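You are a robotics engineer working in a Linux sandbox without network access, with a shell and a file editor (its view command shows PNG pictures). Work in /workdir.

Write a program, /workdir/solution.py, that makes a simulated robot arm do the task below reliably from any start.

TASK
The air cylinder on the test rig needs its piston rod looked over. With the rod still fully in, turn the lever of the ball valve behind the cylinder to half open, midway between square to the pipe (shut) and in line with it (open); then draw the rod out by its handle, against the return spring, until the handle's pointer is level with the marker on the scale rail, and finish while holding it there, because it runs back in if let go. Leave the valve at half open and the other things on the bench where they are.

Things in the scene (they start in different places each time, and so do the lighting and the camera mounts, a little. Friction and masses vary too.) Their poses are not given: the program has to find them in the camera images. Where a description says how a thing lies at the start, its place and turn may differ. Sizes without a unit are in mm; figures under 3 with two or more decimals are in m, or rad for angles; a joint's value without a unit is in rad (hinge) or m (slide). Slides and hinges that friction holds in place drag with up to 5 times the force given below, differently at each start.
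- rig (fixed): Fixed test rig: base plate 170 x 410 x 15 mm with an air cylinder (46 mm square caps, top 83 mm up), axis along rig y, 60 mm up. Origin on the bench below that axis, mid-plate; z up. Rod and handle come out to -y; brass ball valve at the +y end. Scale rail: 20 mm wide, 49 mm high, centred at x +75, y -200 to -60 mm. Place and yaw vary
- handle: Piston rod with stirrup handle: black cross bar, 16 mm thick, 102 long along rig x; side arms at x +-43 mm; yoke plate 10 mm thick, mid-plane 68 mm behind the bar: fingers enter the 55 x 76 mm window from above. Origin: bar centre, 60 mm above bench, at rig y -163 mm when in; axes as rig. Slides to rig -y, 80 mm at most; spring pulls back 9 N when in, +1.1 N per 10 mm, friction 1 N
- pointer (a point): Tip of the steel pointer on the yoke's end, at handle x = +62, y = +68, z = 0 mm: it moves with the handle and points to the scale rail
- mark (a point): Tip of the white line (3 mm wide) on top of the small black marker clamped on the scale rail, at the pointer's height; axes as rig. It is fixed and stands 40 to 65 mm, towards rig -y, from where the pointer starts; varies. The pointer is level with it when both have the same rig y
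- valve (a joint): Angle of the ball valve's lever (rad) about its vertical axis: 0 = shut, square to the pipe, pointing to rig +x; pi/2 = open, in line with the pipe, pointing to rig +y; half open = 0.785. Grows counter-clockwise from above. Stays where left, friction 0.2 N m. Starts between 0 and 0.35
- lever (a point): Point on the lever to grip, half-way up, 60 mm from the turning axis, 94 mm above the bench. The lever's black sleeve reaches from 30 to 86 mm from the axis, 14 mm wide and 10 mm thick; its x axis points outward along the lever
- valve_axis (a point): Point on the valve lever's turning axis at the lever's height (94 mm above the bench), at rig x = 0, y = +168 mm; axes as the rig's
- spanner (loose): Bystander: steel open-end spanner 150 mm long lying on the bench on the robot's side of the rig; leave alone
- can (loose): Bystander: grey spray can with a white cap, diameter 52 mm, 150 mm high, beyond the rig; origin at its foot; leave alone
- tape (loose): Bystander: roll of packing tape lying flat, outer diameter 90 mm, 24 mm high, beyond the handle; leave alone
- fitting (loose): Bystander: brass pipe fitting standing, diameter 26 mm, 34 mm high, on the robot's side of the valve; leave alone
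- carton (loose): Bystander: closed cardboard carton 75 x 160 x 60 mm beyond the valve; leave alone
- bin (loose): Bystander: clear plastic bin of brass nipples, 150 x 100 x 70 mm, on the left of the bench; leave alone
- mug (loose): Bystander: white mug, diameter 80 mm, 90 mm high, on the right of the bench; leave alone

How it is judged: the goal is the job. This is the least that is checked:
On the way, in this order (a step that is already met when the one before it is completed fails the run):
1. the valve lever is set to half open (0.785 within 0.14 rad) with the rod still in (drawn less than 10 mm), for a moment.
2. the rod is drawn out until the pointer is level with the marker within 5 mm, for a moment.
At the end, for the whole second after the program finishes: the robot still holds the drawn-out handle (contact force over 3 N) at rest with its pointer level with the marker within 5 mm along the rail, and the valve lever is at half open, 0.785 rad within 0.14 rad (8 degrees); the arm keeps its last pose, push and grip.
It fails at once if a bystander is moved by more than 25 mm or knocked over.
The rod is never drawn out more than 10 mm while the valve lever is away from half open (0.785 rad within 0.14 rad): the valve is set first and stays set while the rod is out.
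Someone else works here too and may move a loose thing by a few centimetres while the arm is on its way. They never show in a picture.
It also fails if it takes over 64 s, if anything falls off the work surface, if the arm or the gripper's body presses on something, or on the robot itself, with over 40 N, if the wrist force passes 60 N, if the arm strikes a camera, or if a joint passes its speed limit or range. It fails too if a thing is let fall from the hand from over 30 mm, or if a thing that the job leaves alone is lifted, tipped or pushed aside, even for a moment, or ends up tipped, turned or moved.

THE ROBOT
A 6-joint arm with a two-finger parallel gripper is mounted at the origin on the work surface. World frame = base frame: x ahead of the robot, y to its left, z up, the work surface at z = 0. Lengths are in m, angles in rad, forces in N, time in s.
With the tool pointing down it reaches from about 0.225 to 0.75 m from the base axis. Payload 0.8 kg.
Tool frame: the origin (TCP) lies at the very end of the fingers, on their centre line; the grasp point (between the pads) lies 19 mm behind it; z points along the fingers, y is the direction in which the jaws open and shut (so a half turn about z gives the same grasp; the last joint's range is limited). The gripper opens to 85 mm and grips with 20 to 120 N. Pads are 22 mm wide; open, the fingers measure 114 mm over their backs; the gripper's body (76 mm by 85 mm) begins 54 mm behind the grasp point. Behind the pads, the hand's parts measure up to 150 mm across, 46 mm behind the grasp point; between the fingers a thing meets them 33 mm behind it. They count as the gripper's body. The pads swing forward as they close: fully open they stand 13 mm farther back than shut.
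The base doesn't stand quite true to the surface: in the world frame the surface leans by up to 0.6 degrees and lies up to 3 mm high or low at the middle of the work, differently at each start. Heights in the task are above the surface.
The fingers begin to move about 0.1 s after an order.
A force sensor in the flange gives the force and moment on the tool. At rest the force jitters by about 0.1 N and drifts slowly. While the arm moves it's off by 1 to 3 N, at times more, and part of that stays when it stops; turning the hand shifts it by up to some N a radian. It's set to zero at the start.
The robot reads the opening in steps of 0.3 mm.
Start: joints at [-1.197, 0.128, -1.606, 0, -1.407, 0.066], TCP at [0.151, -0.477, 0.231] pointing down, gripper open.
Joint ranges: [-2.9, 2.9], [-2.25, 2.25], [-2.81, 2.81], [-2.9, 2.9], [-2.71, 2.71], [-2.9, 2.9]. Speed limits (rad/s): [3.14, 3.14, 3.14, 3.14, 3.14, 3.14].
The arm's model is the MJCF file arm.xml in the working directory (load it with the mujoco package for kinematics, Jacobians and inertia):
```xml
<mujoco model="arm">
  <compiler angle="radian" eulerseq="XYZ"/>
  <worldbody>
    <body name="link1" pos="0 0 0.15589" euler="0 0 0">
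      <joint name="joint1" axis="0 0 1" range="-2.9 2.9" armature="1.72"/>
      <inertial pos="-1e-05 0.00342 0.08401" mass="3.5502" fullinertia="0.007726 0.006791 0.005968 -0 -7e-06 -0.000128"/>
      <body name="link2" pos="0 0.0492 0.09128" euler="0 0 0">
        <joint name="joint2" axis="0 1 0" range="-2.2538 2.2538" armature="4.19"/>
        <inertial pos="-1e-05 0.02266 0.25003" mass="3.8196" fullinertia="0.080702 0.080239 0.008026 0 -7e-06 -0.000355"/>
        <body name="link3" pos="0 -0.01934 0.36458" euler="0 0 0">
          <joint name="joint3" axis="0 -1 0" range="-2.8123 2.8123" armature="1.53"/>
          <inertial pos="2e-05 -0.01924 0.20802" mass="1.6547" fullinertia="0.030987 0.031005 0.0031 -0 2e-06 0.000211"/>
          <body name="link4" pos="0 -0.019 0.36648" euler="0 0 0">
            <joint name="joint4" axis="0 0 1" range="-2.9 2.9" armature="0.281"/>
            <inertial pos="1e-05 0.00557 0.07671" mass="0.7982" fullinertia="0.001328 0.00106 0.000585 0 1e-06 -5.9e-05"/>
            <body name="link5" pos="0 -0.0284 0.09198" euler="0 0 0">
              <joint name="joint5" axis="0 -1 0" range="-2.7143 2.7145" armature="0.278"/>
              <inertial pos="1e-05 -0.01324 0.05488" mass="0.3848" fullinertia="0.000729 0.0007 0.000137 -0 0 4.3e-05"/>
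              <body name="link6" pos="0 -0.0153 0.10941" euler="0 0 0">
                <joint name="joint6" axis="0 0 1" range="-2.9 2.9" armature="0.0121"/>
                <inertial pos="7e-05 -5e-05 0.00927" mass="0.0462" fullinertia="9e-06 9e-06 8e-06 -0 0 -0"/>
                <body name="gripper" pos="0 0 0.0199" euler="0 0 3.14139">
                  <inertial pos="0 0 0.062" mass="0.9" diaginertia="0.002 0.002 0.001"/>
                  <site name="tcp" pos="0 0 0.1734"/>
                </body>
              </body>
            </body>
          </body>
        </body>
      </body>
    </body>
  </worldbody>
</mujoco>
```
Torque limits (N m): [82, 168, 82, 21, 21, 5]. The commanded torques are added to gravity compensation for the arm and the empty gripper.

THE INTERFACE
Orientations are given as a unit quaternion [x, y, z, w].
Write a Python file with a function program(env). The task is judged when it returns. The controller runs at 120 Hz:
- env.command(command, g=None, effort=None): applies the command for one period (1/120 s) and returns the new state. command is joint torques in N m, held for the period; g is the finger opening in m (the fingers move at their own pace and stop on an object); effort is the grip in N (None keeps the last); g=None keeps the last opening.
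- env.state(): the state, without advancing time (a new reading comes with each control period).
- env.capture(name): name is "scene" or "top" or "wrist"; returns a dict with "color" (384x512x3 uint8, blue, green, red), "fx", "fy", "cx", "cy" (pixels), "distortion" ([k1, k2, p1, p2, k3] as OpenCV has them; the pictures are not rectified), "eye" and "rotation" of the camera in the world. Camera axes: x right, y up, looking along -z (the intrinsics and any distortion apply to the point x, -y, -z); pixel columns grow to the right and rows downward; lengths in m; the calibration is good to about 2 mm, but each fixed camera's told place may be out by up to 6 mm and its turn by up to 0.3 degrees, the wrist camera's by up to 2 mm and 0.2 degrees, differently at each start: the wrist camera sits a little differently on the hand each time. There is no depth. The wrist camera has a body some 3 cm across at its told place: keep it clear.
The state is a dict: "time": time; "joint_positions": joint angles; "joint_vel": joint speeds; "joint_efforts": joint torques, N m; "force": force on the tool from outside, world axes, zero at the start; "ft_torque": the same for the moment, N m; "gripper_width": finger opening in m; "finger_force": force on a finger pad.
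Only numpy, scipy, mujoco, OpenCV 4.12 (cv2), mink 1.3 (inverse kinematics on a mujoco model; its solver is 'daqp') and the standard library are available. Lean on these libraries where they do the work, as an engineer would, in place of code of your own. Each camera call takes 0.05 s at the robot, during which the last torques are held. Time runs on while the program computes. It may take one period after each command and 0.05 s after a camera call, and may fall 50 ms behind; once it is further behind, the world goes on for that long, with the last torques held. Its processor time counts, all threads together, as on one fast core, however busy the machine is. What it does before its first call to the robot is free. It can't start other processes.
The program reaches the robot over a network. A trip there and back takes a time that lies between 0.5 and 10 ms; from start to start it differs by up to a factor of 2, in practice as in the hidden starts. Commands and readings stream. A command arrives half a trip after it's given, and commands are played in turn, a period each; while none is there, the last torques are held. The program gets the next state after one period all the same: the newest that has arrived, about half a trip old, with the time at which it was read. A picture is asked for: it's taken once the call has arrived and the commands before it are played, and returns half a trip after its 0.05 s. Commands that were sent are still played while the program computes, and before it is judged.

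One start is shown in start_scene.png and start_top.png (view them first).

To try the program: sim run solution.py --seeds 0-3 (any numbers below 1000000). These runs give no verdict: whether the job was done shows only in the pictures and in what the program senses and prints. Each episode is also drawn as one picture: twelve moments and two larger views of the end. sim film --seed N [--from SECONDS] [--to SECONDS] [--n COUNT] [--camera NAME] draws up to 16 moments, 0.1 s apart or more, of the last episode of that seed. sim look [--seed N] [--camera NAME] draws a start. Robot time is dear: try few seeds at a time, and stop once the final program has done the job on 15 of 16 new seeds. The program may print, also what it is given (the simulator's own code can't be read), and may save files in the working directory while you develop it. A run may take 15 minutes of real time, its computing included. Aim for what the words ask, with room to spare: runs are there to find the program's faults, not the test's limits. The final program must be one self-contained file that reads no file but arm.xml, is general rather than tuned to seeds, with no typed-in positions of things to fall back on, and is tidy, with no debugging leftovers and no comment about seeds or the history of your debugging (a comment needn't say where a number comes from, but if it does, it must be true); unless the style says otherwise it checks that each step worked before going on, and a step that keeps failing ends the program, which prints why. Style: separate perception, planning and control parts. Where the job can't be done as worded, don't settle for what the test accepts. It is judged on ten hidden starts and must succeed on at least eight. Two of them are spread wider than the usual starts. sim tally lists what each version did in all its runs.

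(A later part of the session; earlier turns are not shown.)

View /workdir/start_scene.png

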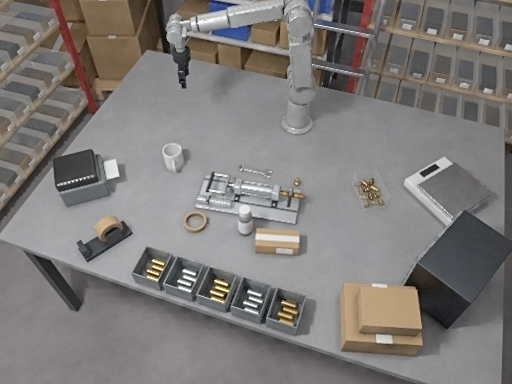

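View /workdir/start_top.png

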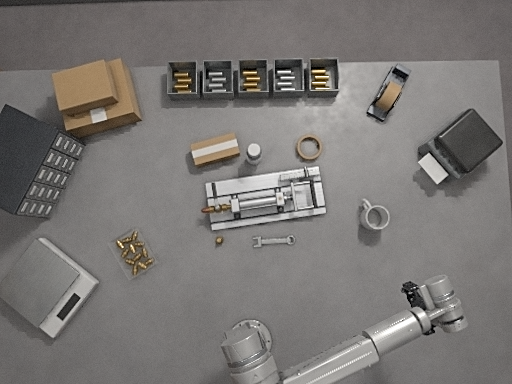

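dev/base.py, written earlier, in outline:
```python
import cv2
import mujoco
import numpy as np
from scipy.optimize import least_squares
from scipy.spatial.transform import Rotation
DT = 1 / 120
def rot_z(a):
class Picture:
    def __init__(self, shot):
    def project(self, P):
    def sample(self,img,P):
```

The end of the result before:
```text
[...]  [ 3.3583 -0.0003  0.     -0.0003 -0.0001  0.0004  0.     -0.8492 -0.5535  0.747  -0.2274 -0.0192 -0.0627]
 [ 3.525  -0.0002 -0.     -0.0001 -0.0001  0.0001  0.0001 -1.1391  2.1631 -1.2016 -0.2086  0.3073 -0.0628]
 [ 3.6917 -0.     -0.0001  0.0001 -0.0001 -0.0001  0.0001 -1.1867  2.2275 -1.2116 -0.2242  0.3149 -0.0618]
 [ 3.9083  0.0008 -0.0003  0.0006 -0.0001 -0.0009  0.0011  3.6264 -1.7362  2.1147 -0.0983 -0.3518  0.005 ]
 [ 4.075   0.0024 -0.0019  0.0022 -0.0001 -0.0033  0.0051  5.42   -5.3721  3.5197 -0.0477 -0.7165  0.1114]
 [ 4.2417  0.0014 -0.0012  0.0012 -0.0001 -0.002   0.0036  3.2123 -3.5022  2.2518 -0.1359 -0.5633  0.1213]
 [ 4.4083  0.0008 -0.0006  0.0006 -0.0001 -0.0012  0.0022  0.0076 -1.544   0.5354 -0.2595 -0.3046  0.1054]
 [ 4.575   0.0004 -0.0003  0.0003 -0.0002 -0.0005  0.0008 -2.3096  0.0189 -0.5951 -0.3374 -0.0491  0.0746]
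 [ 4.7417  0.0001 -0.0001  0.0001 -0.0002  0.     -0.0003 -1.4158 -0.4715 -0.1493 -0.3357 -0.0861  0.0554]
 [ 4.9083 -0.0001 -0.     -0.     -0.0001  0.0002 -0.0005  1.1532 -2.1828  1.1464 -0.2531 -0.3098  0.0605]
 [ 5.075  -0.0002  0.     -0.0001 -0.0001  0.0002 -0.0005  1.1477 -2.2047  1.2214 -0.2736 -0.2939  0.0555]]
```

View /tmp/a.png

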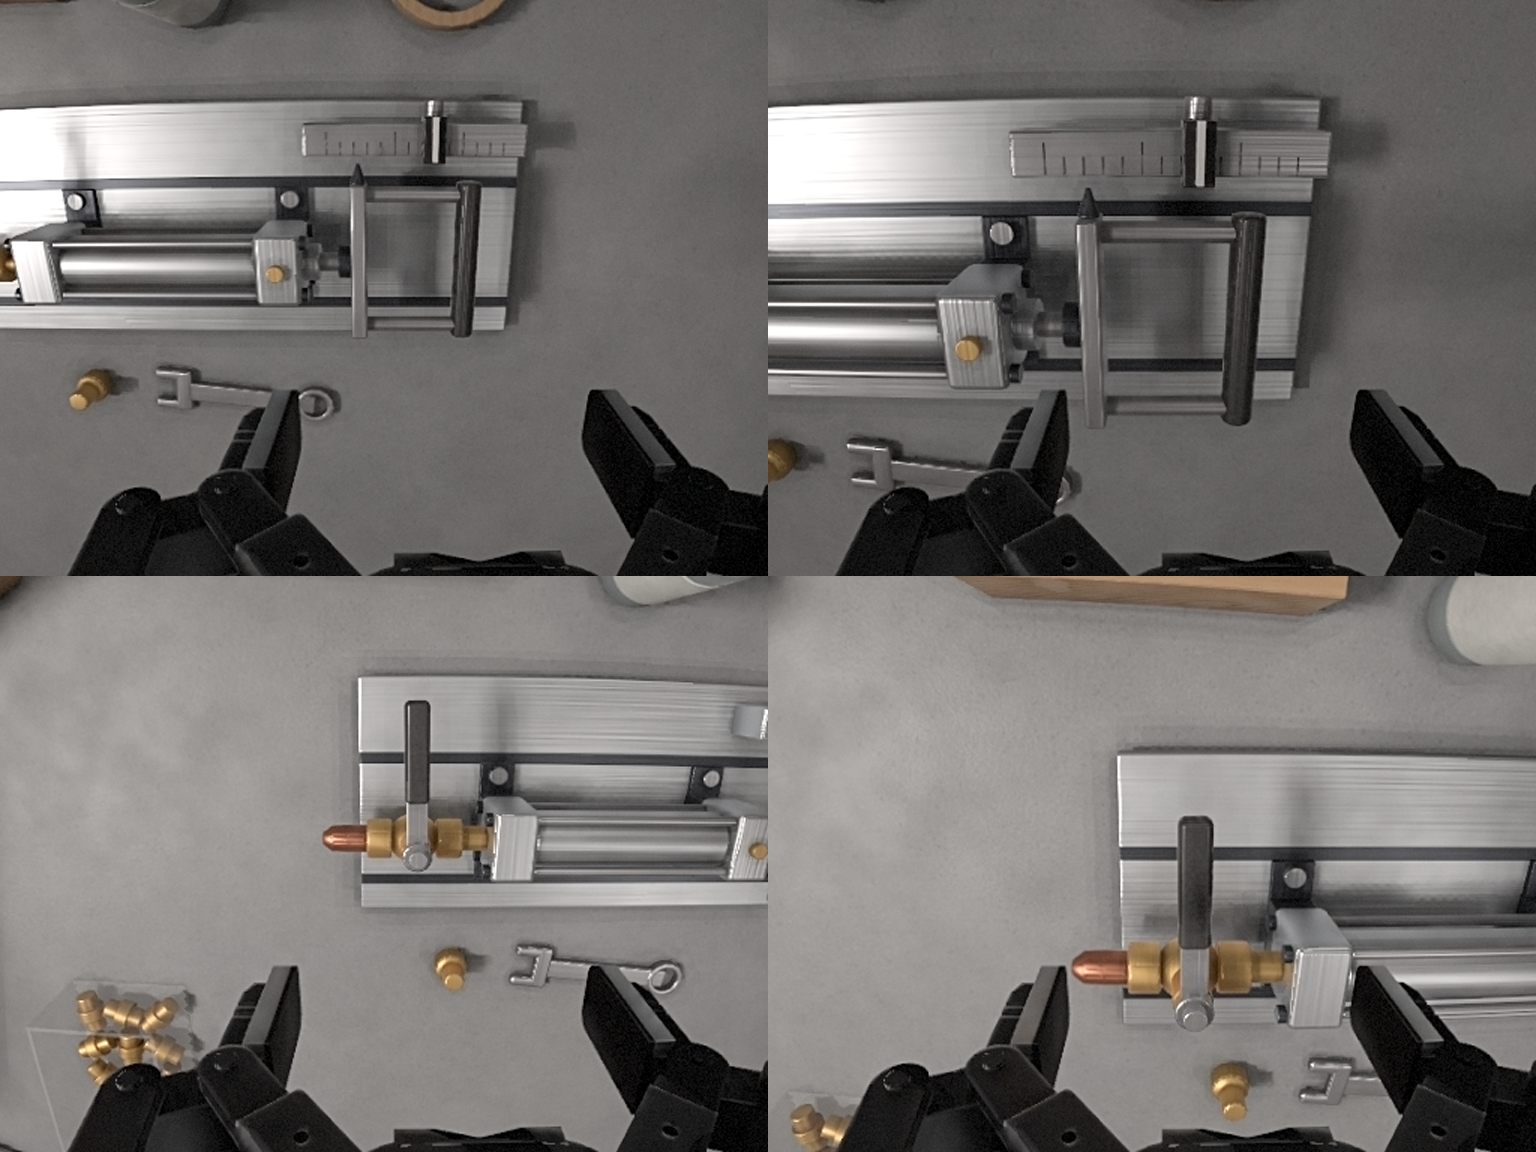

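```bash
cd /workdir; sim run dev/survey.py --seeds 0,1,4 | grep -v '^    \['; mv data/s_3622107.pkl data/s0.pkl;mv data/s_3570097.pkl data/s1.pkl;mv data/s_3544428.pkl data/s4.pkl
cat > dev/v4.py <<'E'
from base import *
import pickle,sys
rows=[]
for k in (0,1,4):
    d=pickle.load(open(f'data/s{k}.pkl','rb'))
    rows.append(np.hstack([d['shots'][i]['color'] for i in (1,2,4)]))
cv2.imwrite('/tmp/a.png',np.vstack(rows))
d=pickle.load(open(f'data/s2.pkl','rb'));x,y,a=d['rig']
rows=[]
for i,z in ((1,.015),(1,.06),(4,.015)):
    p=Picture(d['shots'][i])
    X,Y=np.meshgrid(np.arange(.12,-.09,-.0005),np.arange(.25,-.25,-.0005),indexing='ij')
    im=p.sample(p.color,np.stack([X,Y,X*0+z],-1)@rot_z(a).T+[x,y,0])
    im[40::100,::4]=(0,0,255);im[::4,::100]=(0,0,255)
    rows.append(im)
cv2.imwrite('/tmp/b.png',np.vstack(rows))
E
python dev/v4.py
```

View /tmp/a.png

View /tmp/b.png

```text
seed 0: ran (9.12 s, 0.11 s of it while the program computed)
  peaks (forces smoothed over 0.04 s; joint_speed as a share of its limit): {'wrist_N': 1.05, 'joint_speed': 0.29}
  printed:
seed 1: ran (9.12 s, 0.12 s of it while the program computed)
  peaks (forces smoothed over 0.04 s; joint_speed as a share of its limit): {'wrist_N': 1.06, 'joint_speed': 0.34}
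  printed:
seed 4: ran (9.11 s, 0.1 s of it while the program computed)
  peaks (forces smoothed over 0.04 s; joint_speed as a share of its limit): {'wrist_N': 1.05, 'joint_speed': 0.25}
  printed:
seed 0 drawn, picture: /workdir/pics/film_11_0.png
seed 1 drawn, picture: /workdir/pics/film_11_1.png
seed 4 drawn, picture: /workdir/pics/film_11_4.png
3 run
```

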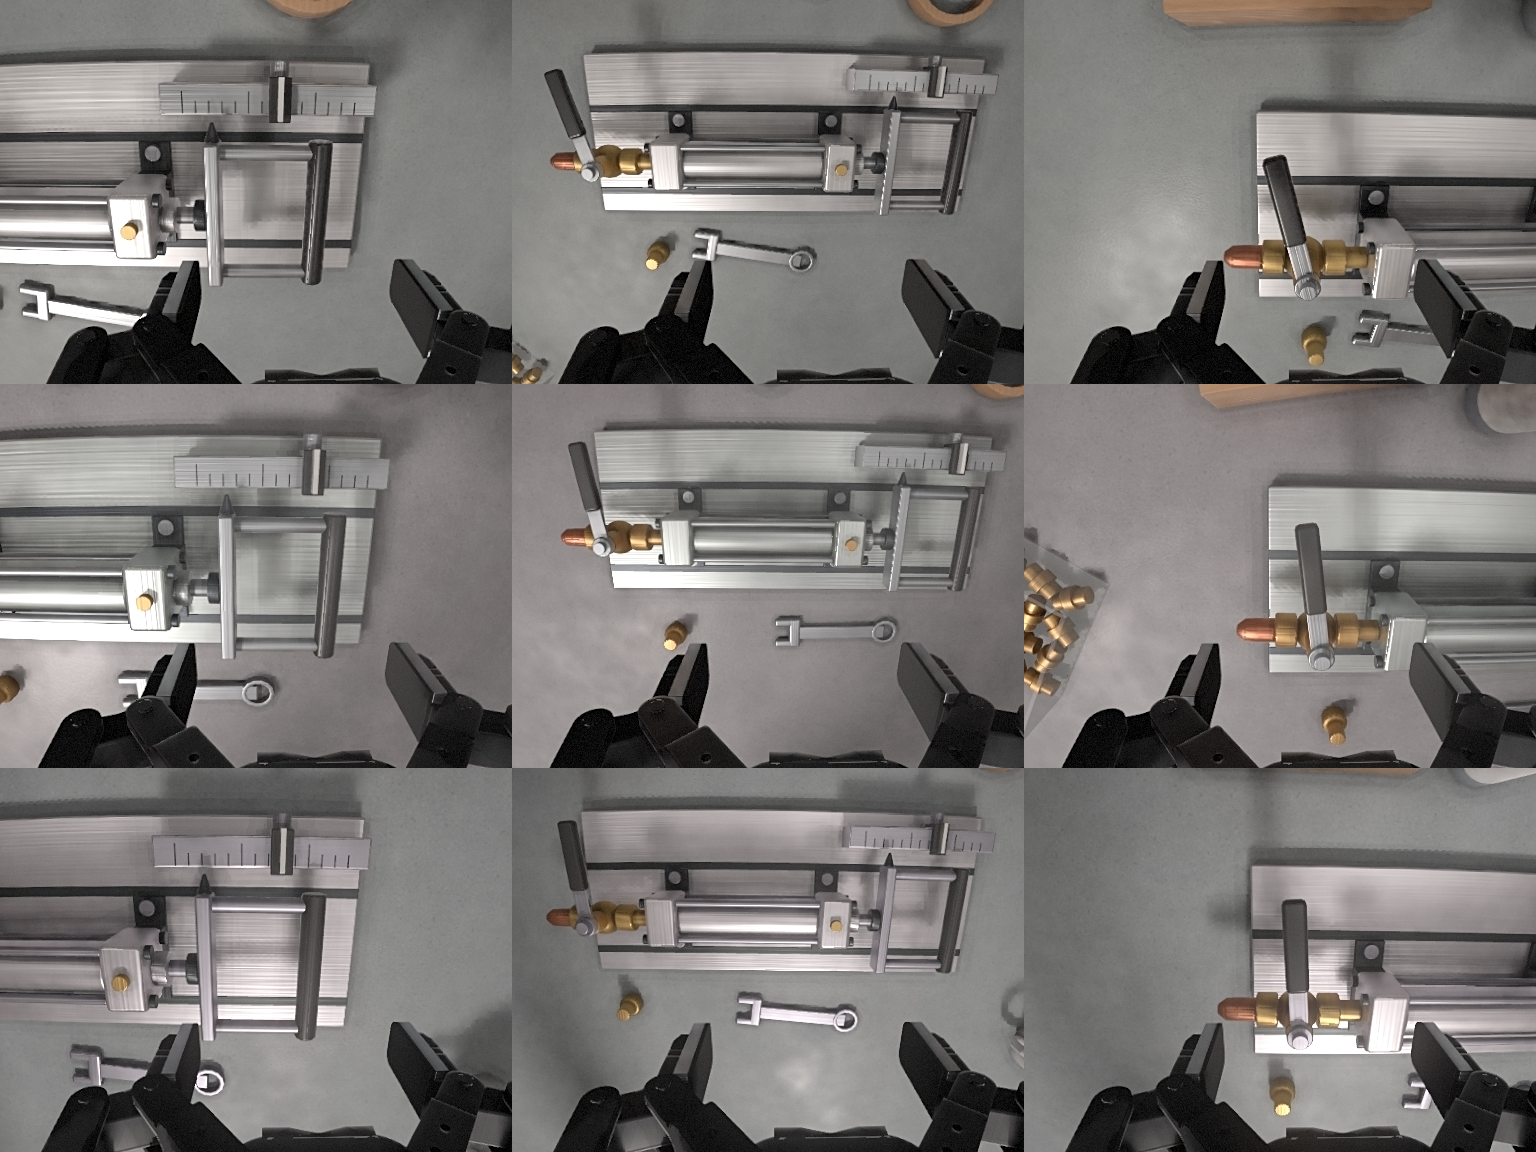

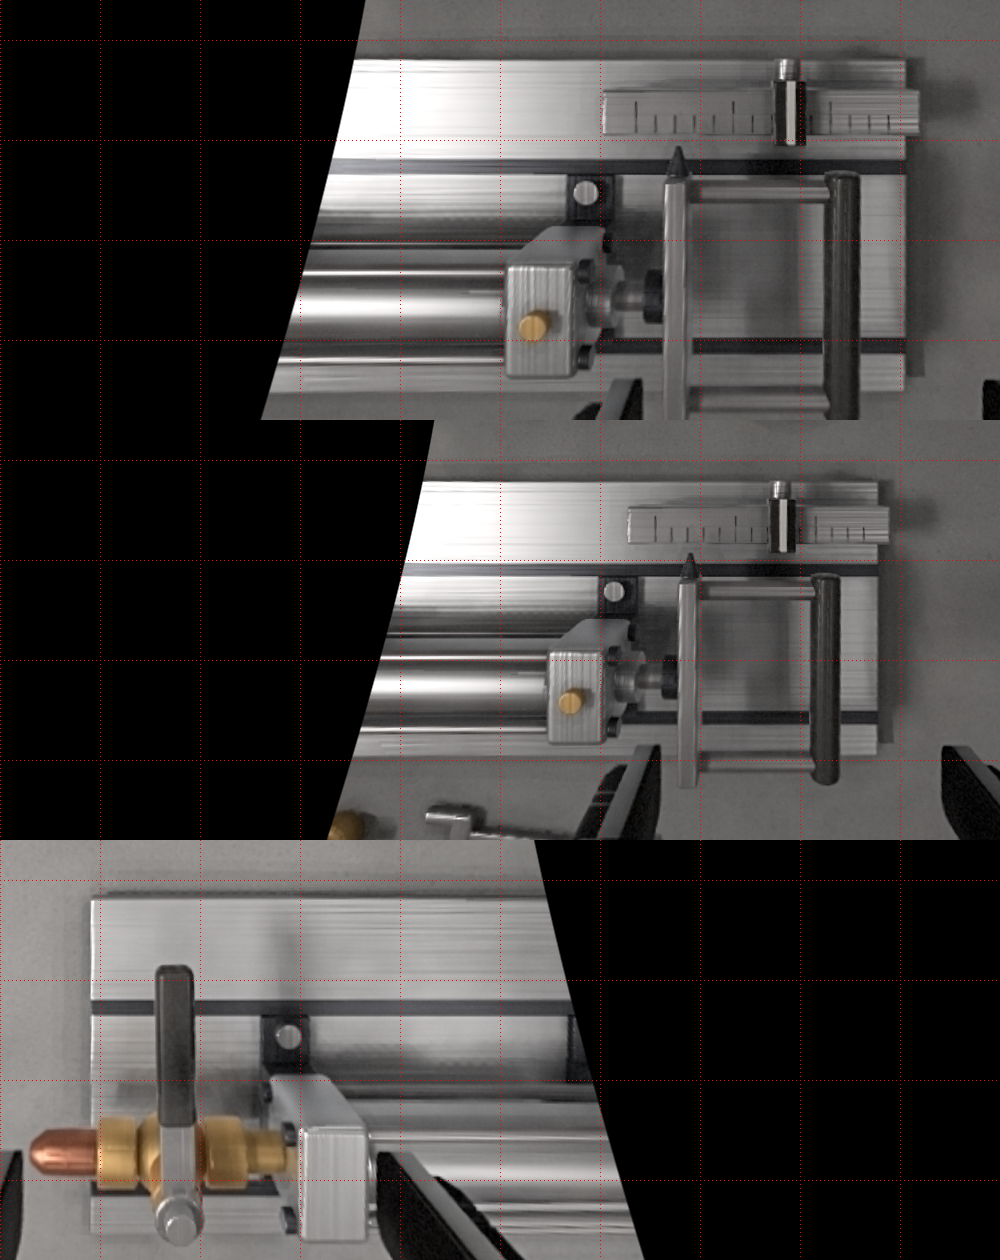

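```bash
cd /workdir; cat > solution.py <<'E'
"""Set the test rig's ball valve to half open, then draw the piston rod out to the marker.

Perception  finds the rig in the top camera and fits its outline to wrist-camera pictures.
Planning    turns the fitted rig into hand poses and joint paths.
Control     follows the paths by joint torque, compliantly while the hand holds something.
Job         runs the steps in order and checks each one.
"""
from dataclasses import dataclass, replace

import cv2
import mujoco
import numpy as np
from scipy.interpolate import CubicSpline
from scipy.optimize import least_squares
from scipy.spatial.transform import Rotation

cv2.setNumThreads(1)

# The rig's dimensions, in its own frame (m).
PLATE_TOP, PLATE_HALF_LENGTH = 0.015, 0.205
SLOT_X, SLOT_HALF_WIDTH = 0.045, 0.004
ROD_HEIGHT = 0.060
BAR_Y, BAR_RADIUS, BAR_HALF_LENGTH = -0.163, 0.008, 0.051
POINTER_Y = BAR_Y + 0.068
MARK_X = (0.068, 0.083)
MARK_TRAVEL = (0.030, 0.075)
VALVE_AXIS = np.array([0.0, 0.168, 0.094])
SLEEVE_START, SLEEVE_END = 0.030, 0.086
SLEEVE_HALF_WIDTH, SLEEVE_HALF_HEIGHT = 0.007, 0.005
HALF_OPEN = np.pi / 4

X, Y, Z = np.eye(3)


class StepFailed(Exception):
    """A step did not have the effect it should have."""


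def rot_z(angle):
    c, s = np.cos(angle), np.sin(angle)
    return np.array([[c, -s, 0.0], [s, c, 0.0], [0.0, 0.0, 1.0]])


def unit(vectors):
    return vectors / np.linalg.norm(vectors, axis=-1, keepdims=True)


# ---------------------------------------------------------------- perception

FINGER_ROW = 252        # the open fingers hide the wrist picture below this row
EDGE_CONTRAST = 0.04    # least step in log brightness that counts as an edge
EDGE_TOLERANCE = 1.5    # pixels by which a found edge may miss the fitted outline


@dataclass(frozen=True)
class Rig:
    """Pose of the rig in the world, lever angle, and how far the rod is drawn."""
    x: float
    y: float
    yaw: float
    z: float = 0.0
    roll: float = 0.0
    pitch: float = 0.0
    lever: float = 0.0
    drawn: float = 0.0

    @property
    def axes(self):
        return rot_z(self.yaw) @ cv2.Rodrigues(np.array([self.roll, self.pitch, 0.0]))[0]

    def to_world(self, points):
        return np.asarray(points) @ self.axes.T + [self.x, self.y, self.z]

    def to_local(self, points):
        return (np.asarray(points) - [self.x, self.y, self.z]) @ self.axes


class Picture:
    """A camera picture that can be read at world points."""

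    def __init__(self, shot, last_row=None):
        self.gray = cv2.cvtColor(shot["color"], cv2.COLOR_BGR2GRAY).astype(np.float32)[:last_row]
        self.eye = np.asarray(shot["eye"], float)
        self.axes = Rotation.from_quat(shot["rotation"]).as_matrix() * [1, -1, -1]
        self.focal = np.array([shot["fx"], shot["fy"]])
        self.centre = np.array([shot["cx"], shot["cy"]])
        self.distortion = shot["distortion"]

    def project(self, points):
        """Pixels of world points; those far outside the view land outside the picture."""
        local = (points - self.eye) @ self.axes
        x, y = (np.clip(local[..., i] / local[..., 2], -1.2, 1.2) for i in (0, 1))
        k1, k2, p1, p2, k3 = self.distortion
        r2 = x * x + y * y
        radial = 1 + r2 * (k1 + r2 * (k2 + r2 * k3))
        u = x * radial + 2 * p1 * x * y + p2 * (r2 + 2 * x * x)
        v = y * radial + 2 * p2 * x * y + p1 * (r2 + 2 * y * y)
        return np.stack([u, v], -1) * self.focal + self.centre

    def brightness(self, points):
        """Grey values at an array of world points, NaN where they are not in view."""
        pixels = self.project(points).astype(np.float32).reshape(len(points), -1, 2)
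        values = cv2.remap(self.gray, pixels, None, cv2.INTER_LINEAR, borderValue=np.nan)
        return values.reshape(points.shape[:-1])


def find_rig(picture):
    """Rough pose from above: match the two dark slots and the black bar on the bench."""
    step, half = 0.003, 75
    xs, ys = np.arange(0.05, 1.0, step), np.arange(-0.55, 0.55, step)
    grid_x, grid_y = np.meshgrid(xs, ys, indexing="ij")
    bench = picture.brightness(np.stack([grid_x, grid_y, np.full_like(grid_x, PLATE_TOP)], -1))
    bench = np.log(np.nan_to_num(bench, nan=np.nanmedian(bench)) + 10)
    dark = cv2.morphologyEx(bench, cv2.MORPH_BLACKHAT, np.ones((9, 9), np.uint8))
    dark = cv2.GaussianBlur(np.minimum(dark, 0.7), (0, 0), 1)

    u, v = np.mgrid[-half:half + 1, -half:half + 1] * step
    matches = []
    for yaw in np.radians(np.arange(-60, 61, 2)):
        x, y = u * np.cos(yaw) + v * np.sin(yaw), v * np.cos(yaw) - u * np.sin(yaw)
        plate = (abs(x) < 0.08) & (abs(y) < PLATE_HALF_LENGTH)
        slots = plate & (abs(abs(x) - SLOT_X) < SLOT_HALF_WIDTH)
        bar = (abs(x) < BAR_HALF_LENGTH) & (abs(y - BAR_Y) < BAR_RADIUS)
        template = cv2.GaussianBlur((slots | bar).astype(np.float32), (0, 0), 1)
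        template[plate] -= template.sum() / plate.sum()
        _, score, _, (j, i) = cv2.minMaxLoc(cv2.matchTemplate(dark, template, cv2.TM_CCORR_NORMED))
        matches.append((score, xs[i + half], ys[j + half], yaw))
    score, x, y, yaw = max(matches)
    if score < 0.18:
        raise StepFailed(f"the rig is not seen from above (match {score:.2f})")
    return Rig(x, y, yaw)


# An outline is an array [piece, 3, xyz] in the rig frame. For each short straight piece it holds
# the midpoint, the direction along the piece, and the direction out of the dark part.

def pieces(start, along, outward, distances):
    outline = np.empty((len(distances), 3, 3))
    outline[:, 0] = start + np.outer(distances, along)
    outline[:, 1], outline[:, 2] = along, outward
    return outline


def slot_outline(rig, eye):
    """Both edges of the slots; the cylinder hides the middle of the one on the robot's side."""
    far = np.r_[np.linspace(-0.195, -0.08, 8), np.linspace(-0.01, 0.07, 5),
                np.linspace(0.14, 0.195, 5)]
    near = np.r_[np.linspace(-0.195, -0.11, 7), np.linspace(0.14, 0.195, 5)]
    return np.concatenate([
        pieces((x + side * SLOT_HALF_WIDTH) * X + PLATE_TOP * Z, Y, side * X, ys)
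        for x, ys in ((SLOT_X, far), (-SLOT_X, near)) for side in (-1, 1)])


def bar_outline(rig, eye):
    """The two sides of the round handle bar as seen from the eye."""
    centre = (BAR_Y - rig.drawn) * Y + ROD_HEIGHT * Z
    sight = eye - centre
    across = unit(np.array([0.0, sight[2], -sight[1]]))
    return np.concatenate([
        pieces(centre + side * BAR_RADIUS * across, X, side * across, np.linspace(-0.032, 0.032, 9))
        for side in (-1, 1)])


def lever_outline(rig, eye):
    """The sides and the outer end of the lever's sleeve as seen from the eye."""
    along, across = rot_z(rig.lever).T[:2]
    stations = np.linspace(SLEEVE_START + 0.007, SLEEVE_END - 0.008, 7)
    outline = []
    for outward, distance, direction, places in (
            (across, SLEEVE_HALF_WIDTH, along, stations),
            (-across, SLEEVE_HALF_WIDTH, along, stations),
            (along, SLEEVE_END, across, [0.0])):
        face = VALVE_AXIS + distance * outward
        face_seen = (eye - face) @ outward > 0
        height = -SLEEVE_HALF_HEIGHT if face_seen else SLEEVE_HALF_HEIGHT
        outline.append(pieces(face + height * Z, direction, outward, places))
    return np.concatenate(outline)


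def profiles(picture, rig, outline, offsets):
    """Log brightness across each piece of an outline, averaged along the piece."""
    middle, along, outward = (outline[:, i, None, None] for i in range(3))
    points = (middle + offsets[:, None, None] * outward
              + np.linspace(-0.003, 0.003, 5)[:, None] * along)
    return np.log(picture.brightness(rig.to_world(points)).mean(-1) + 30)


def find_edges(picture, rig, outline, reach):
    """Look within reach of each piece for the strongest step from dark to light.

    Returns which pieces are in view, which have an edge, and the edges' pixels and normals.
    """
    step = 0.0004
    offsets = np.arange(-reach - 2 * step, reach + 2.5 * step, step)
    profile = profiles(picture, rig, outline, offsets)
    in_view = np.isfinite(profile).all(1)
    rise = np.nan_to_num(profile[:, 2:] - profile[:, :-2])
    peak = rise[:, 1:-1].argmax(1) + 1
    before, at, after = (rise[np.arange(len(rise)), peak + i] for i in (-1, 0, 1))
    shift = np.clip(0.5 * (after - before) / np.maximum(2 * at - before - after, 1e-6), -1, 1)
    points = outline[:, 0] + (offsets[peak + 1] + shift * step)[:, None] * outline[:, 2]
    pixels = picture.project(rig.to_world(points))
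    tangents = picture.project(rig.to_world(points + 0.001 * outline[:, 1])) - pixels
    found = in_view & (at > EDGE_CONTRAST)
    return in_view, found, pixels[found], unit(tangents[found, ::-1] * [1, -1])


def fit(rig, pictures, parts, unknowns, reaches):
    """Adjust the named fields of the rig until the parts' outlines lie on the pictures' edges."""
    def outlines(rig, picture):
        eye = rig.to_local(picture.eye)
        return [part(rig, eye) for part in parts]

    def changed(values):
        return replace(rig, **dict(zip(unknowns, values)))

    def misses(rig, picture, in_view, found, pixels, normals):
        points = np.concatenate(outlines(rig, picture))[found, 0]
        return ((picture.project(rig.to_world(points)) - pixels) * normals).sum(1)

    def residuals(values):
        trial = changed(values)
        lean = [trial.roll / 0.01, trial.pitch / 0.01]
        return np.concatenate([misses(trial, p, *e) for p, e in zip(pictures, edges)] + [lean])

    for reach in reaches:
        edges = [find_edges(p, rig, np.concatenate(outlines(rig, p)), reach) for p in pictures]
        rig = changed(least_squares(residuals, [getattr(rig, name) for name in unknowns],
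                                    loss="cauchy", f_scale=250 * reach, x_scale="jac",
                                    ftol=1e-3, max_nfev=15).x)

    labels = np.concatenate([np.full(len(o), i) for i, o in enumerate(outlines(rig, pictures[0]))])
    seen, matched = np.zeros(len(parts)), np.zeros(len(parts))
    for picture, edge in zip(pictures, edges):
        in_view, found = edge[:2]
        np.add.at(seen, labels[in_view], 1)
        np.add.at(matched, labels[found], abs(misses(rig, picture, *edge)) < EDGE_TOLERANCE)
    for part, total, good in zip(parts, seen, matched):
        if good < max(4, 0.45 * total):
            raise StepFailed(f"{part.__name__} fits at only {good:.0f} of {total:.0f} places")
    return rig


def scan_lever(rig, picture):
    """The rig with the lever angle at which the sleeve stands out darkest on both sides."""
    eye = rig.to_local(picture.eye)

    def contrast(trial):
        sides = lever_outline(trial, eye)[:-1]
        inside, outside = profiles(picture, rig, sides, np.array([-0.003, 0.003])).T
        return np.clip(np.nan_to_num(outside - inside), -0.5, 0.5).mean()

    return max((replace(rig, lever=angle) for angle in np.arange(-0.15, 1.7, 0.025)), key=contrast)


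def measure_rig(rig, pictures):
    """Full pose and lever angle from wrist pictures, the last of which is over the valve."""
    rig = fit(rig, pictures, [slot_outline, bar_outline], ["x", "y", "yaw"], [0.018, 0.008, 0.004])
    return fit(scan_lever(rig, pictures[-1]), pictures, [slot_outline, bar_outline, lever_outline],
               ["x", "y", "z", "yaw", "roll", "pitch", "lever"], [0.004, 0.002])


def measure_lever(rig, picture):
    return fit(scan_lever(rig, picture), [picture], [lever_outline], ["lever"], [0.004, 0.002])


def measure_handle(rig, picture):
    return fit(rig, [picture], [bar_outline], ["drawn"], [0.006, 0.002])


def measure_mark(rig, picture):
    """How far the rod must be drawn to bring the pointer level with the marker's white line."""
    step = 0.00025
    travel = np.arange(MARK_TRAVEL[0] - 0.006, MARK_TRAVEL[1] + 0.006, step)
    points = ((POINTER_Y - travel)[:, None, None] * Y + np.linspace(*MARK_X, 16)[:, None] * X
              + ROD_HEIGHT * Z)
    profile = np.log(picture.brightness(rig.to_world(points)).mean(1) + 10)
    line = np.convolve(profile, np.ones(9) / 9, "same")
    flank = round(0.0038 / step)
    contrast = np.nan_to_num(line - np.maximum(np.roll(line, flank), np.roll(line, -flank)))
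    contrast[(travel < MARK_TRAVEL[0]) | (travel > MARK_TRAVEL[1])] = 0
    if contrast.max() < 0.25:
        raise StepFailed("the marker's white line is not seen")
    weights = np.maximum(contrast - 0.6 * contrast.max(), 0)
    weights[abs(travel - travel[contrast.argmax()]) > 0.003] = 0
    return np.average(travel, weights=weights)


# ------------------------------------------------------------------ planning

VIEW_HEIGHT = 0.16      # fingertips above the bench when looking or crossing the rig
ARRIVAL_HEIGHT = 0.21   # fingertips above the tallest loose thing
LEVER_GRIP_RADIUS = 0.062
LEVER_GRIP_DEPTH, BAR_GRIP_DEPTH = 0.014, 0.018    # fingertips below the middle of the part

# A hand pose is [x, y, z, yaw] of the fingertips in the world. The fingers point straight down,
# the jaws open across the yaw direction, and the camera is on the side the yaw points to.


def hand_pose(rig, point, turn=0.0):
    return np.r_[rig.to_world(point), rig.yaw + turn]


def at_height(pose, height):
    return np.r_[pose[:2], height, pose[3]]


def handle_view(rig, height=VIEW_HEIGHT):
    return hand_pose(rig, [-0.015, BAR_Y + 0.025, height])


def valve_view(rig):
    return hand_pose(rig, [0.0, VALVE_AXIS[1], VIEW_HEIGHT])


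def lever_grip(rig, angle):
    point = VALVE_AXIS + LEVER_GRIP_RADIUS * rot_z(angle)[:, 0] - LEVER_GRIP_DEPTH * Z
    return hand_pose(rig, point, angle)


def bar_grip(rig, drawn):
    return hand_pose(rig, [0.0, BAR_Y - drawn, ROD_HEIGHT - BAR_GRIP_DEPTH])


def straight(start, end):
    return np.linspace(start, end, 12)


def lever_arc(rig, hand, angle):
    """Poses that carry the held lever from its present angle to the given one."""
    arc = np.array([lever_grip(rig, a) for a in np.linspace(rig.lever, angle, 12)])
    return arc + np.r_[hand[:3] - arc[0, :3], hand[3] - arc[0, 3]]


def rod_stroke(rig, hand, distance):
    """Poses that draw the held rod out by a further distance."""
    return straight(hand, hand + np.r_[-distance * rig.axes[:, 1], 0.0])


class Kinematics:
    """The arm's model."""

    def __init__(self):
        self.model = mujoco.MjModel.from_xml_path("arm.xml")
        self.data = mujoco.MjData(self.model)
        self.tcp = self.model.site("tcp").id

    def forward(self, q):
        """Position, axes and Jacobian of the tool."""
        self.data.qpos[:] = q
        mujoco.mj_kinematics(self.model, self.data)
        mujoco.mj_comPos(self.model, self.data)
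        jacobian = np.zeros((6, 6))
        mujoco.mj_jacSite(self.model, self.data, jacobian[:3], jacobian[3:], self.tcp)
        return (self.data.site_xpos[self.tcp].copy(),
                self.data.site_xmat[self.tcp].reshape(3, 3).copy(), jacobian)

    def inertia(self, q):
        self.forward(q)
        mujoco.mj_makeM(self.model, self.data)
        matrix = np.zeros((6, 6))
        mujoco.mj_fullM(self.model, self.data, matrix)
        return matrix

    def pose(self, q):
        position, axes, _ = self.forward(q)
        return np.r_[position, np.arctan2(axes[1, 0], axes[0, 0])]

    def inverse(self, pose, q):
        """Joint angles near q that put the hand at the pose."""
        wanted = rot_z(pose[3]) * [1, -1, -1]
        for _ in range(30):
            position, axes, jacobian = self.forward(q)
            error = np.r_[pose[:3] - position, Rotation.from_matrix(wanted @ axes.T).as_rotvec()]
            if np.linalg.norm(error) < 1e-5 and (abs(q) < self.model.jnt_range[:, 1] - 0.05).all():
                return q
            q = q + np.clip(np.linalg.solve(jacobian, error), -0.3, 0.3)
        raise StepFailed(f"the hand cannot reach {np.round(pose, 3)}")

    def path(self, poses, q):
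        """Joint path over 0..1 from q through the poses, of which the first stands for q."""
        knots = [q]
        for pose in poses[1:]:
            knots.append(self.inverse(pose, knots[-1]))
        return CubicSpline(np.linspace(0, 1, len(knots)), knots)


# ------------------------------------------------------------------- control

DT = 1 / 120
BANDWIDTH = np.array([18.0, 18.0, 20.0, 24.0, 24.0, 40.0])    # rad/s
DAMPING_RATIO = 0.8
TRIM_RATE = 3.0                                               # 1/s
JOINT_FRICTION = np.array([0.9, 1.7, 0.9, 0.2, 0.22, 0.045])  # N m, the part that is fed forward
TORQUE_LIMITS = np.array([40.0, 60.0, 40.0, 15.0, 15.0, 3.0])
PUSH_GAIN, PUSH_LIMIT = 7000.0, 32.0                          # N/(m s), N
BUMP_FORCE, JAM_FORCE = 12.0, 42.0                            # N
AT_REST = np.zeros(6)


class Arm:
    """Joint-space tracking with two modes.

    In free air an integral trim removes all error. While the hand holds something the trim fades,
    so that the arm yields like a spring to the rig's guides, and an integral push acts only in the
    direction in which the held part can move.
    """

    def __init__(self, env, kinematics):
        self.env, self.kinematics = env, kinematics
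        self.state = env.state()
        self.target = np.array(self.state["joint_positions"])
        self.trim = np.zeros(6)
        self.holding = False
        self.push, self.push_direction = 0.0, np.zeros(3)
        self.opening = self.effort = None

    @property
    def pose(self):
        """The hand pose being commanded."""
        return self.kinematics.pose(self.target)

    def step(self, q, velocity=AT_REST, acceleration=AT_REST):
        measured = self.state["joint_positions"]
        inertia = self.kinematics.inertia(measured)
        spring = inertia @ (BANDWIDTH ** 2 * (q - measured))
        damper = inertia @ (2 * DAMPING_RATIO * BANDWIDTH * (velocity - self.state["joint_vel"]))
        torque = (inertia @ acceleration + spring + damper + self.trim
                  + JOINT_FRICTION * np.tanh(velocity / 0.01))
        if self.holding:
            jacobian = self.kinematics.forward(measured)[2][:3]
            lag = self.push_direction @ jacobian @ (q - measured)
            self.push = np.clip(self.push + PUSH_GAIN * lag * DT, -PUSH_LIMIT, PUSH_LIMIT)
            torque += jacobian.T @ (self.push * self.push_direction)
            self.trim *= 1 - TRIM_RATE * DT
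        else:
            self.trim += TRIM_RATE * spring * DT
        self.target = q
        self.state = self.env.command(np.clip(torque, -TORQUE_LIMITS, TORQUE_LIMITS),
                                      self.opening, self.effort)

    def wait(self, seconds):
        for _ in range(round(seconds / DT)):
            self.step(self.target)

    def follow(self, path, seconds, force_limit=np.inf, push_along=None):
        """Run a joint path with minimum-jerk timing; stop if the force on the hand is too high."""
        count = round(seconds / DT)
        t = np.arange(1, count + 1) / count
        u = 10 * t ** 3 - 15 * t ** 4 + 6 * t ** 5
        rate = (30 * t ** 2 * (1 - t) ** 2 / seconds)[:, None]
        rate_change = (60 * t * (1 - t) * (1 - 2 * t) / seconds ** 2)[:, None]
        slopes = path(u, 1)
        accelerations = slopes * rate_change + path(u, 2) * rate ** 2
        unloaded = np.zeros(3) if self.holding else np.array(self.state["force"])
        force = 0.0
        for q, slope, speed, acceleration in zip(path(u), slopes, rate, accelerations):
            if push_along is not None:
                self.push_direction = push_along * unit(self.kinematics.forward(q)[2][:3] @ slope)
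            self.step(q, slope * speed, acceleration)
            force += 0.4 * (np.linalg.norm(self.state["force"] - unloaded) - force)
            if force > force_limit:
                raise StepFailed(f"the hand met a force of {force:.0f} N")

    def move(self, pose, speed=0.25, force_limit=BUMP_FORCE):
        """Move the empty hand straight to a pose at the given mean speed."""
        start = self.pose
        seconds = max(0.6, np.linalg.norm(pose[:3] - start[:3]) / speed, abs(pose[3] - start[3]))
        self.follow(self.kinematics.path(straight(start, pose), self.target), seconds, force_limit)
        self.wait(0.25)

    def carry(self, poses, seconds, backwards=False):
        """Move the held part through the poses; backwards keeps the sense of the last push."""
        self.follow(self.kinematics.path(poses, self.target), seconds, JAM_FORCE,
                    -1 if backwards else 1)
        self.wait(0.7)

    def open_to(self, opening):
        self.opening = opening

    def grip(self, thickness, effort):
        """Close the fingers and check that they stop on something of the given thickness."""
        self.holding, self.push, self.push_direction = True, 0.0, np.zeros(3)
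        self.opening, self.effort = 0.0, effort
        self.wait(1.0)
        self.check_grip(thickness)

    def check_grip(self, thickness):
        width, force = self.state["gripper_width"], self.state["finger_force"]
        if abs(width - thickness) > 0.004 or force < 5:
            raise StepFailed(f"the fingers hold {width * 1000:.1f} mm with {force:.0f} N, "
                             f"not the {thickness * 1000:.0f} mm part")

    def release(self, opening):
        """Let the push die away, then open the fingers."""
        direction, self.push_direction = self.push_direction, np.zeros(3)
        for push in np.linspace(self.push, 0, round(0.4 / DT)):
            self.push, self.push_direction = push, direction
            self.step(self.target)
        self.push_direction = np.zeros(3)
        self.opening = opening
        self.wait(0.6)
        self.holding = False


# ----------------------------------------------------------------------- job

FULLY_OPEN, APPROACH_OPENING = 0.085, 0.040
GRIP_EFFORT = 70.0
LEVER_TOLERANCE = 0.04
POINTER_TOLERANCE = 0.001
ATTEMPTS = 3


def attempt(name, step):
    """Run a step until it works, a few times at most."""
    for _ in range(ATTEMPTS):
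        try:
            return step()
        except StepFailed as failure:
            reason = failure
            print(f"{name}: {reason}")
    raise StepFailed(f"{name} failed {ATTEMPTS} times, last because {reason}")


class Job:
    def __init__(self, env):
        self.env = env
        self.arm = Arm(env, Kinematics())
        self.rig = None
        self.travel = None

    def run(self):
        attempt("finding the rig", self.survey)
        attempt("setting the valve", self.set_valve)
        attempt("drawing the rod", self.draw_rod)

    def look_from(self, pose):
        self.arm.open_to(FULLY_OPEN)
        self.arm.move(pose)
        return Picture(self.env.capture("wrist"), FINGER_ROW)

    def rise(self):
        self.arm.move(at_height(self.arm.pose, VIEW_HEIGHT), force_limit=JAM_FORCE)

    def descend_to(self, pose):
        self.arm.open_to(APPROACH_OPENING)
        self.arm.move(at_height(pose, VIEW_HEIGHT))
        self.arm.move(pose, speed=0.08)

    def survey(self):
        rig = self.rig = self.rig or find_rig(Picture(self.env.capture("top")))
        pictures = [self.look_from(pose) for pose in
                    (handle_view(rig, ARRIVAL_HEIGHT), handle_view(rig), valve_view(rig))]
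        self.rig = measure_rig(rig, pictures)
        self.travel = measure_mark(self.rig, pictures[1])
        print(f"lever at {self.rig.lever:.3f} rad, marker {self.travel * 1000:.1f} mm out")

    def set_valve(self):
        try:
            self.descend_to(lever_grip(self.rig, self.rig.lever))
            self.arm.grip(2 * SLEEVE_HALF_WIDTH, GRIP_EFFORT)
            self.arm.carry(lever_arc(self.rig, self.arm.pose, HALF_OPEN),
                           1.0 + 2.0 * abs(HALF_OPEN - self.rig.lever))
        finally:
            self.arm.release(APPROACH_OPENING)
            self.rise()
            self.rig = measure_lever(self.rig, self.look_from(valve_view(self.rig)))
        if abs(self.rig.lever - HALF_OPEN) > LEVER_TOLERANCE:
            raise StepFailed(f"the lever stands at {self.rig.lever:.3f} rad")
        print(f"lever set to {self.rig.lever:.3f} rad")

    def draw_rod(self):
        self.descend_to(bar_grip(self.rig, 0.0))
        self.arm.grip(2 * BAR_RADIUS, GRIP_EFFORT)
        self.arm.carry(rod_stroke(self.rig, self.arm.pose, self.travel), 2.5)
        drawn = self.travel
        for _ in range(4):
            self.arm.check_grip(2 * BAR_RADIUS)
            picture = Picture(self.env.capture("wrist"))
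            self.arm.wait(0.1)
            return


def program(env):
    try:
        Job(env).run()
    except StepFailed as failure:
        print(f"Stopped: {failure}")
E
cat > dev/t1.py <<'E'
import sys;sys.path.insert(0,'.')
from solution import *
import pickle,time
def draw(shot,rig,parts,s=2):
    p=Picture(shot);im=cv2.resize(shot['color'],None,fx=s,fy=s,interpolation=cv2.INTER_CUBIC)
    for part in parts:
        for u,v in p.project(rig.to_world(part(rig,rig.to_local(p.eye))[:,0])):
            cv2.circle(im,(int(round((u+.5)*s-.5)),int(round((v+.5)*s-.5))),1,(0,0,255),-1)
    return im
if __name__=='__main__':
  rows=[]
  for k in (0,1,2,4):
    d=pickle.load(open(f'data/s{k}.pkl','rb'))
    t=time.process_time();r0=find_rig(Picture(d['top']));t1=time.process_time()
    P=[Picture(d['shots'][i],FINGER_ROW) for i in (0,1,3)]
    r=measure_rig(r0,P);print(t1-t,time.process_time()-t1)
    f=lambda r:np.round([getattr(r,n) for n in 'x y z yaw roll pitch lever drawn'.split()],4)
    print(f(r0),f(r),[round(measure_mark(r,p),4) for p in P[:2]],measure_lever(r,Picture(d['shots'][4],FINGER_ROW)).lever,measure_handle(r,P[1]).drawn)
    bad=0
    rng=np.random.default_rng(0)
    for _ in range(20):
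        try:
            rr=measure_rig(Rig(r.x+rng.uniform(-.016,.016),r.y+rng.uniform(-.016,.016),r.yaw+rng.uniform(-.04,.04)),P)
            if np.abs(f(rr)-f(r))[:3].max()>.001: print('off',f(rr)-f(r))
        except StepFailed as e: print(e)
    rows.append(np.hstack([draw(d['shots'][i],r,[slot_outline,bar_outline,lever_outline])[80:620,200:900] for i in (1,3)]))
  cv2.imwrite('/tmp/a.png',np.vstack(rows[1:3]))
E
python dev/t1.py
```

View /tmp/a.png

```text
0.10962027499999993 0.164390775
[ 0.515  -0.013   0.     -0.2793  0.      0.      0.      0.    ] [ 0.5087 -0.0106  0.0016 -0.2888 -0.      0.0104  0.2647  0.    ] [np.float64(0.0412), np.float64(0.0417)] 0.25435657202966766 0.0002958124267698865
off [-0.0003  0.0009 -0.0013 -0.0004  0.0005  0.0155 -0.0051  0.    ]
slot_outline fits at only 33 of 124 places
off [-0.0003  0.0009 -0.0012 -0.0004  0.0005  0.0143 -0.0059  0.    ]
off [-0.0003  0.0009 -0.0012 -0.0004  0.0005  0.0144 -0.0059  0.    ]
off [-2.00000000e-04  9.00000000e-04 -1.10000000e-03 -3.00000000e-04
  5.00000000e-04  1.36000000e-02  1.14542397e+04  0.00000000e+00]
off [-1.00e-04  4.00e-04 -1.60e-03 -2.00e-04  0.00e+00 -1.04e-02  8.80e-03
  0.00e+00]
off [-0.0003  0.0009 -0.0012 -0.0004  0.0005  0.0138 -0.0064  0.    ]
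off [-3.000000e-04  9.000000e-04 -1.200000e-03 -3.000000e-04  5.000000e-04
  1.460000e-02  7.099937e+02  0.000000e+00]
off [-0.0003  0.0009 -0.0012 -0.0004  0.0006  0.0142 -0.006   0.    ]
off [-0.0004  0.0008 -0.0014 -0.0004  0.0005  0.017  -0.0039  0.    ]
off [-0.0003  0.0009 -0.0013 -0.0004  0.0005  0.0163 -0.0047  0.    ]
off [-0.0002  0.0009 -0.0011 -0.0004  0.0006  0.0131 -0.0069  0.    ]
off [-0.0003  0.0009 -0.0012 -0.0004  0.0005  0.0138 -0.0063  0.    ]
off [-0.0002  0.0009 -0.0011 -0.0004  0.0006  0.0135 -0.0066  0.    ]
off [-1.00e-04  4.00e-04 -1.60e-03 -2.00e-04  0.00e+00 -1.04e-02  7.30e-03
  0.00e+00]
off [-0.0003  0.0008 -0.0012 -0.0004  0.0005  0.015  -0.0053  0.    ]
off [-0.0002  0.0009 -0.0011 -0.0004  0.0006  0.0127 -0.0072  0.    ]
off [-0.0002  0.0009 -0.0011 -0.0004  0.0006  0.0135 -0.0066  0.    ]
off [-2.00000000e-04  9.00000000e-04 -1.10000000e-03 -3.00000000e-04
  6.00000000e-04  1.38000000e-02  4.51949449e+04  0.00000000e+00]
0.1027243689999997 0.12393694499999963
[0.539  0.053  0.     0.2793 0.     0.     0.     0.    ] [ 0.5395  0.0445 -0.0052  0.2691  0.0022  0.0856  0.1676  0.    ] [np.float64(0.0545), np.float64(0.0551)] 0.16474340433459592 0.0002718545270886049
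0.09611449400000005 0.12415755600000011
Traceback (most recent call last):
  File "/workdir/dev/t1.py", line 18, in <module>
    print(f(r0),f(r),[round(measure_mark(r,p),4) for p in P[:2]],measure_lever(r,Picture(d['shots'][4],FINGER_ROW)).lever,measure_handle(r,P[1]).drawn)
                                                                 ~~~~~~~~~~~~~^^^^^^^^^^^^^^^^^^^^^^^^^^^^^^^^^^^^^
  File "/workdir/solution.py", line 264, in measure_lever
    return fit(scan_lever(rig, picture), [picture], [lever_outline], ["lever"], [0.004, 0.002])
  File "/workdir/solution.py", line 240, in fit
    raise StepFailed(f"{part.__name__} fits at only {good:.0f} of {total:.0f} places")
solution.StepFailed: lever_outline fits at only 6 of 15 places
```

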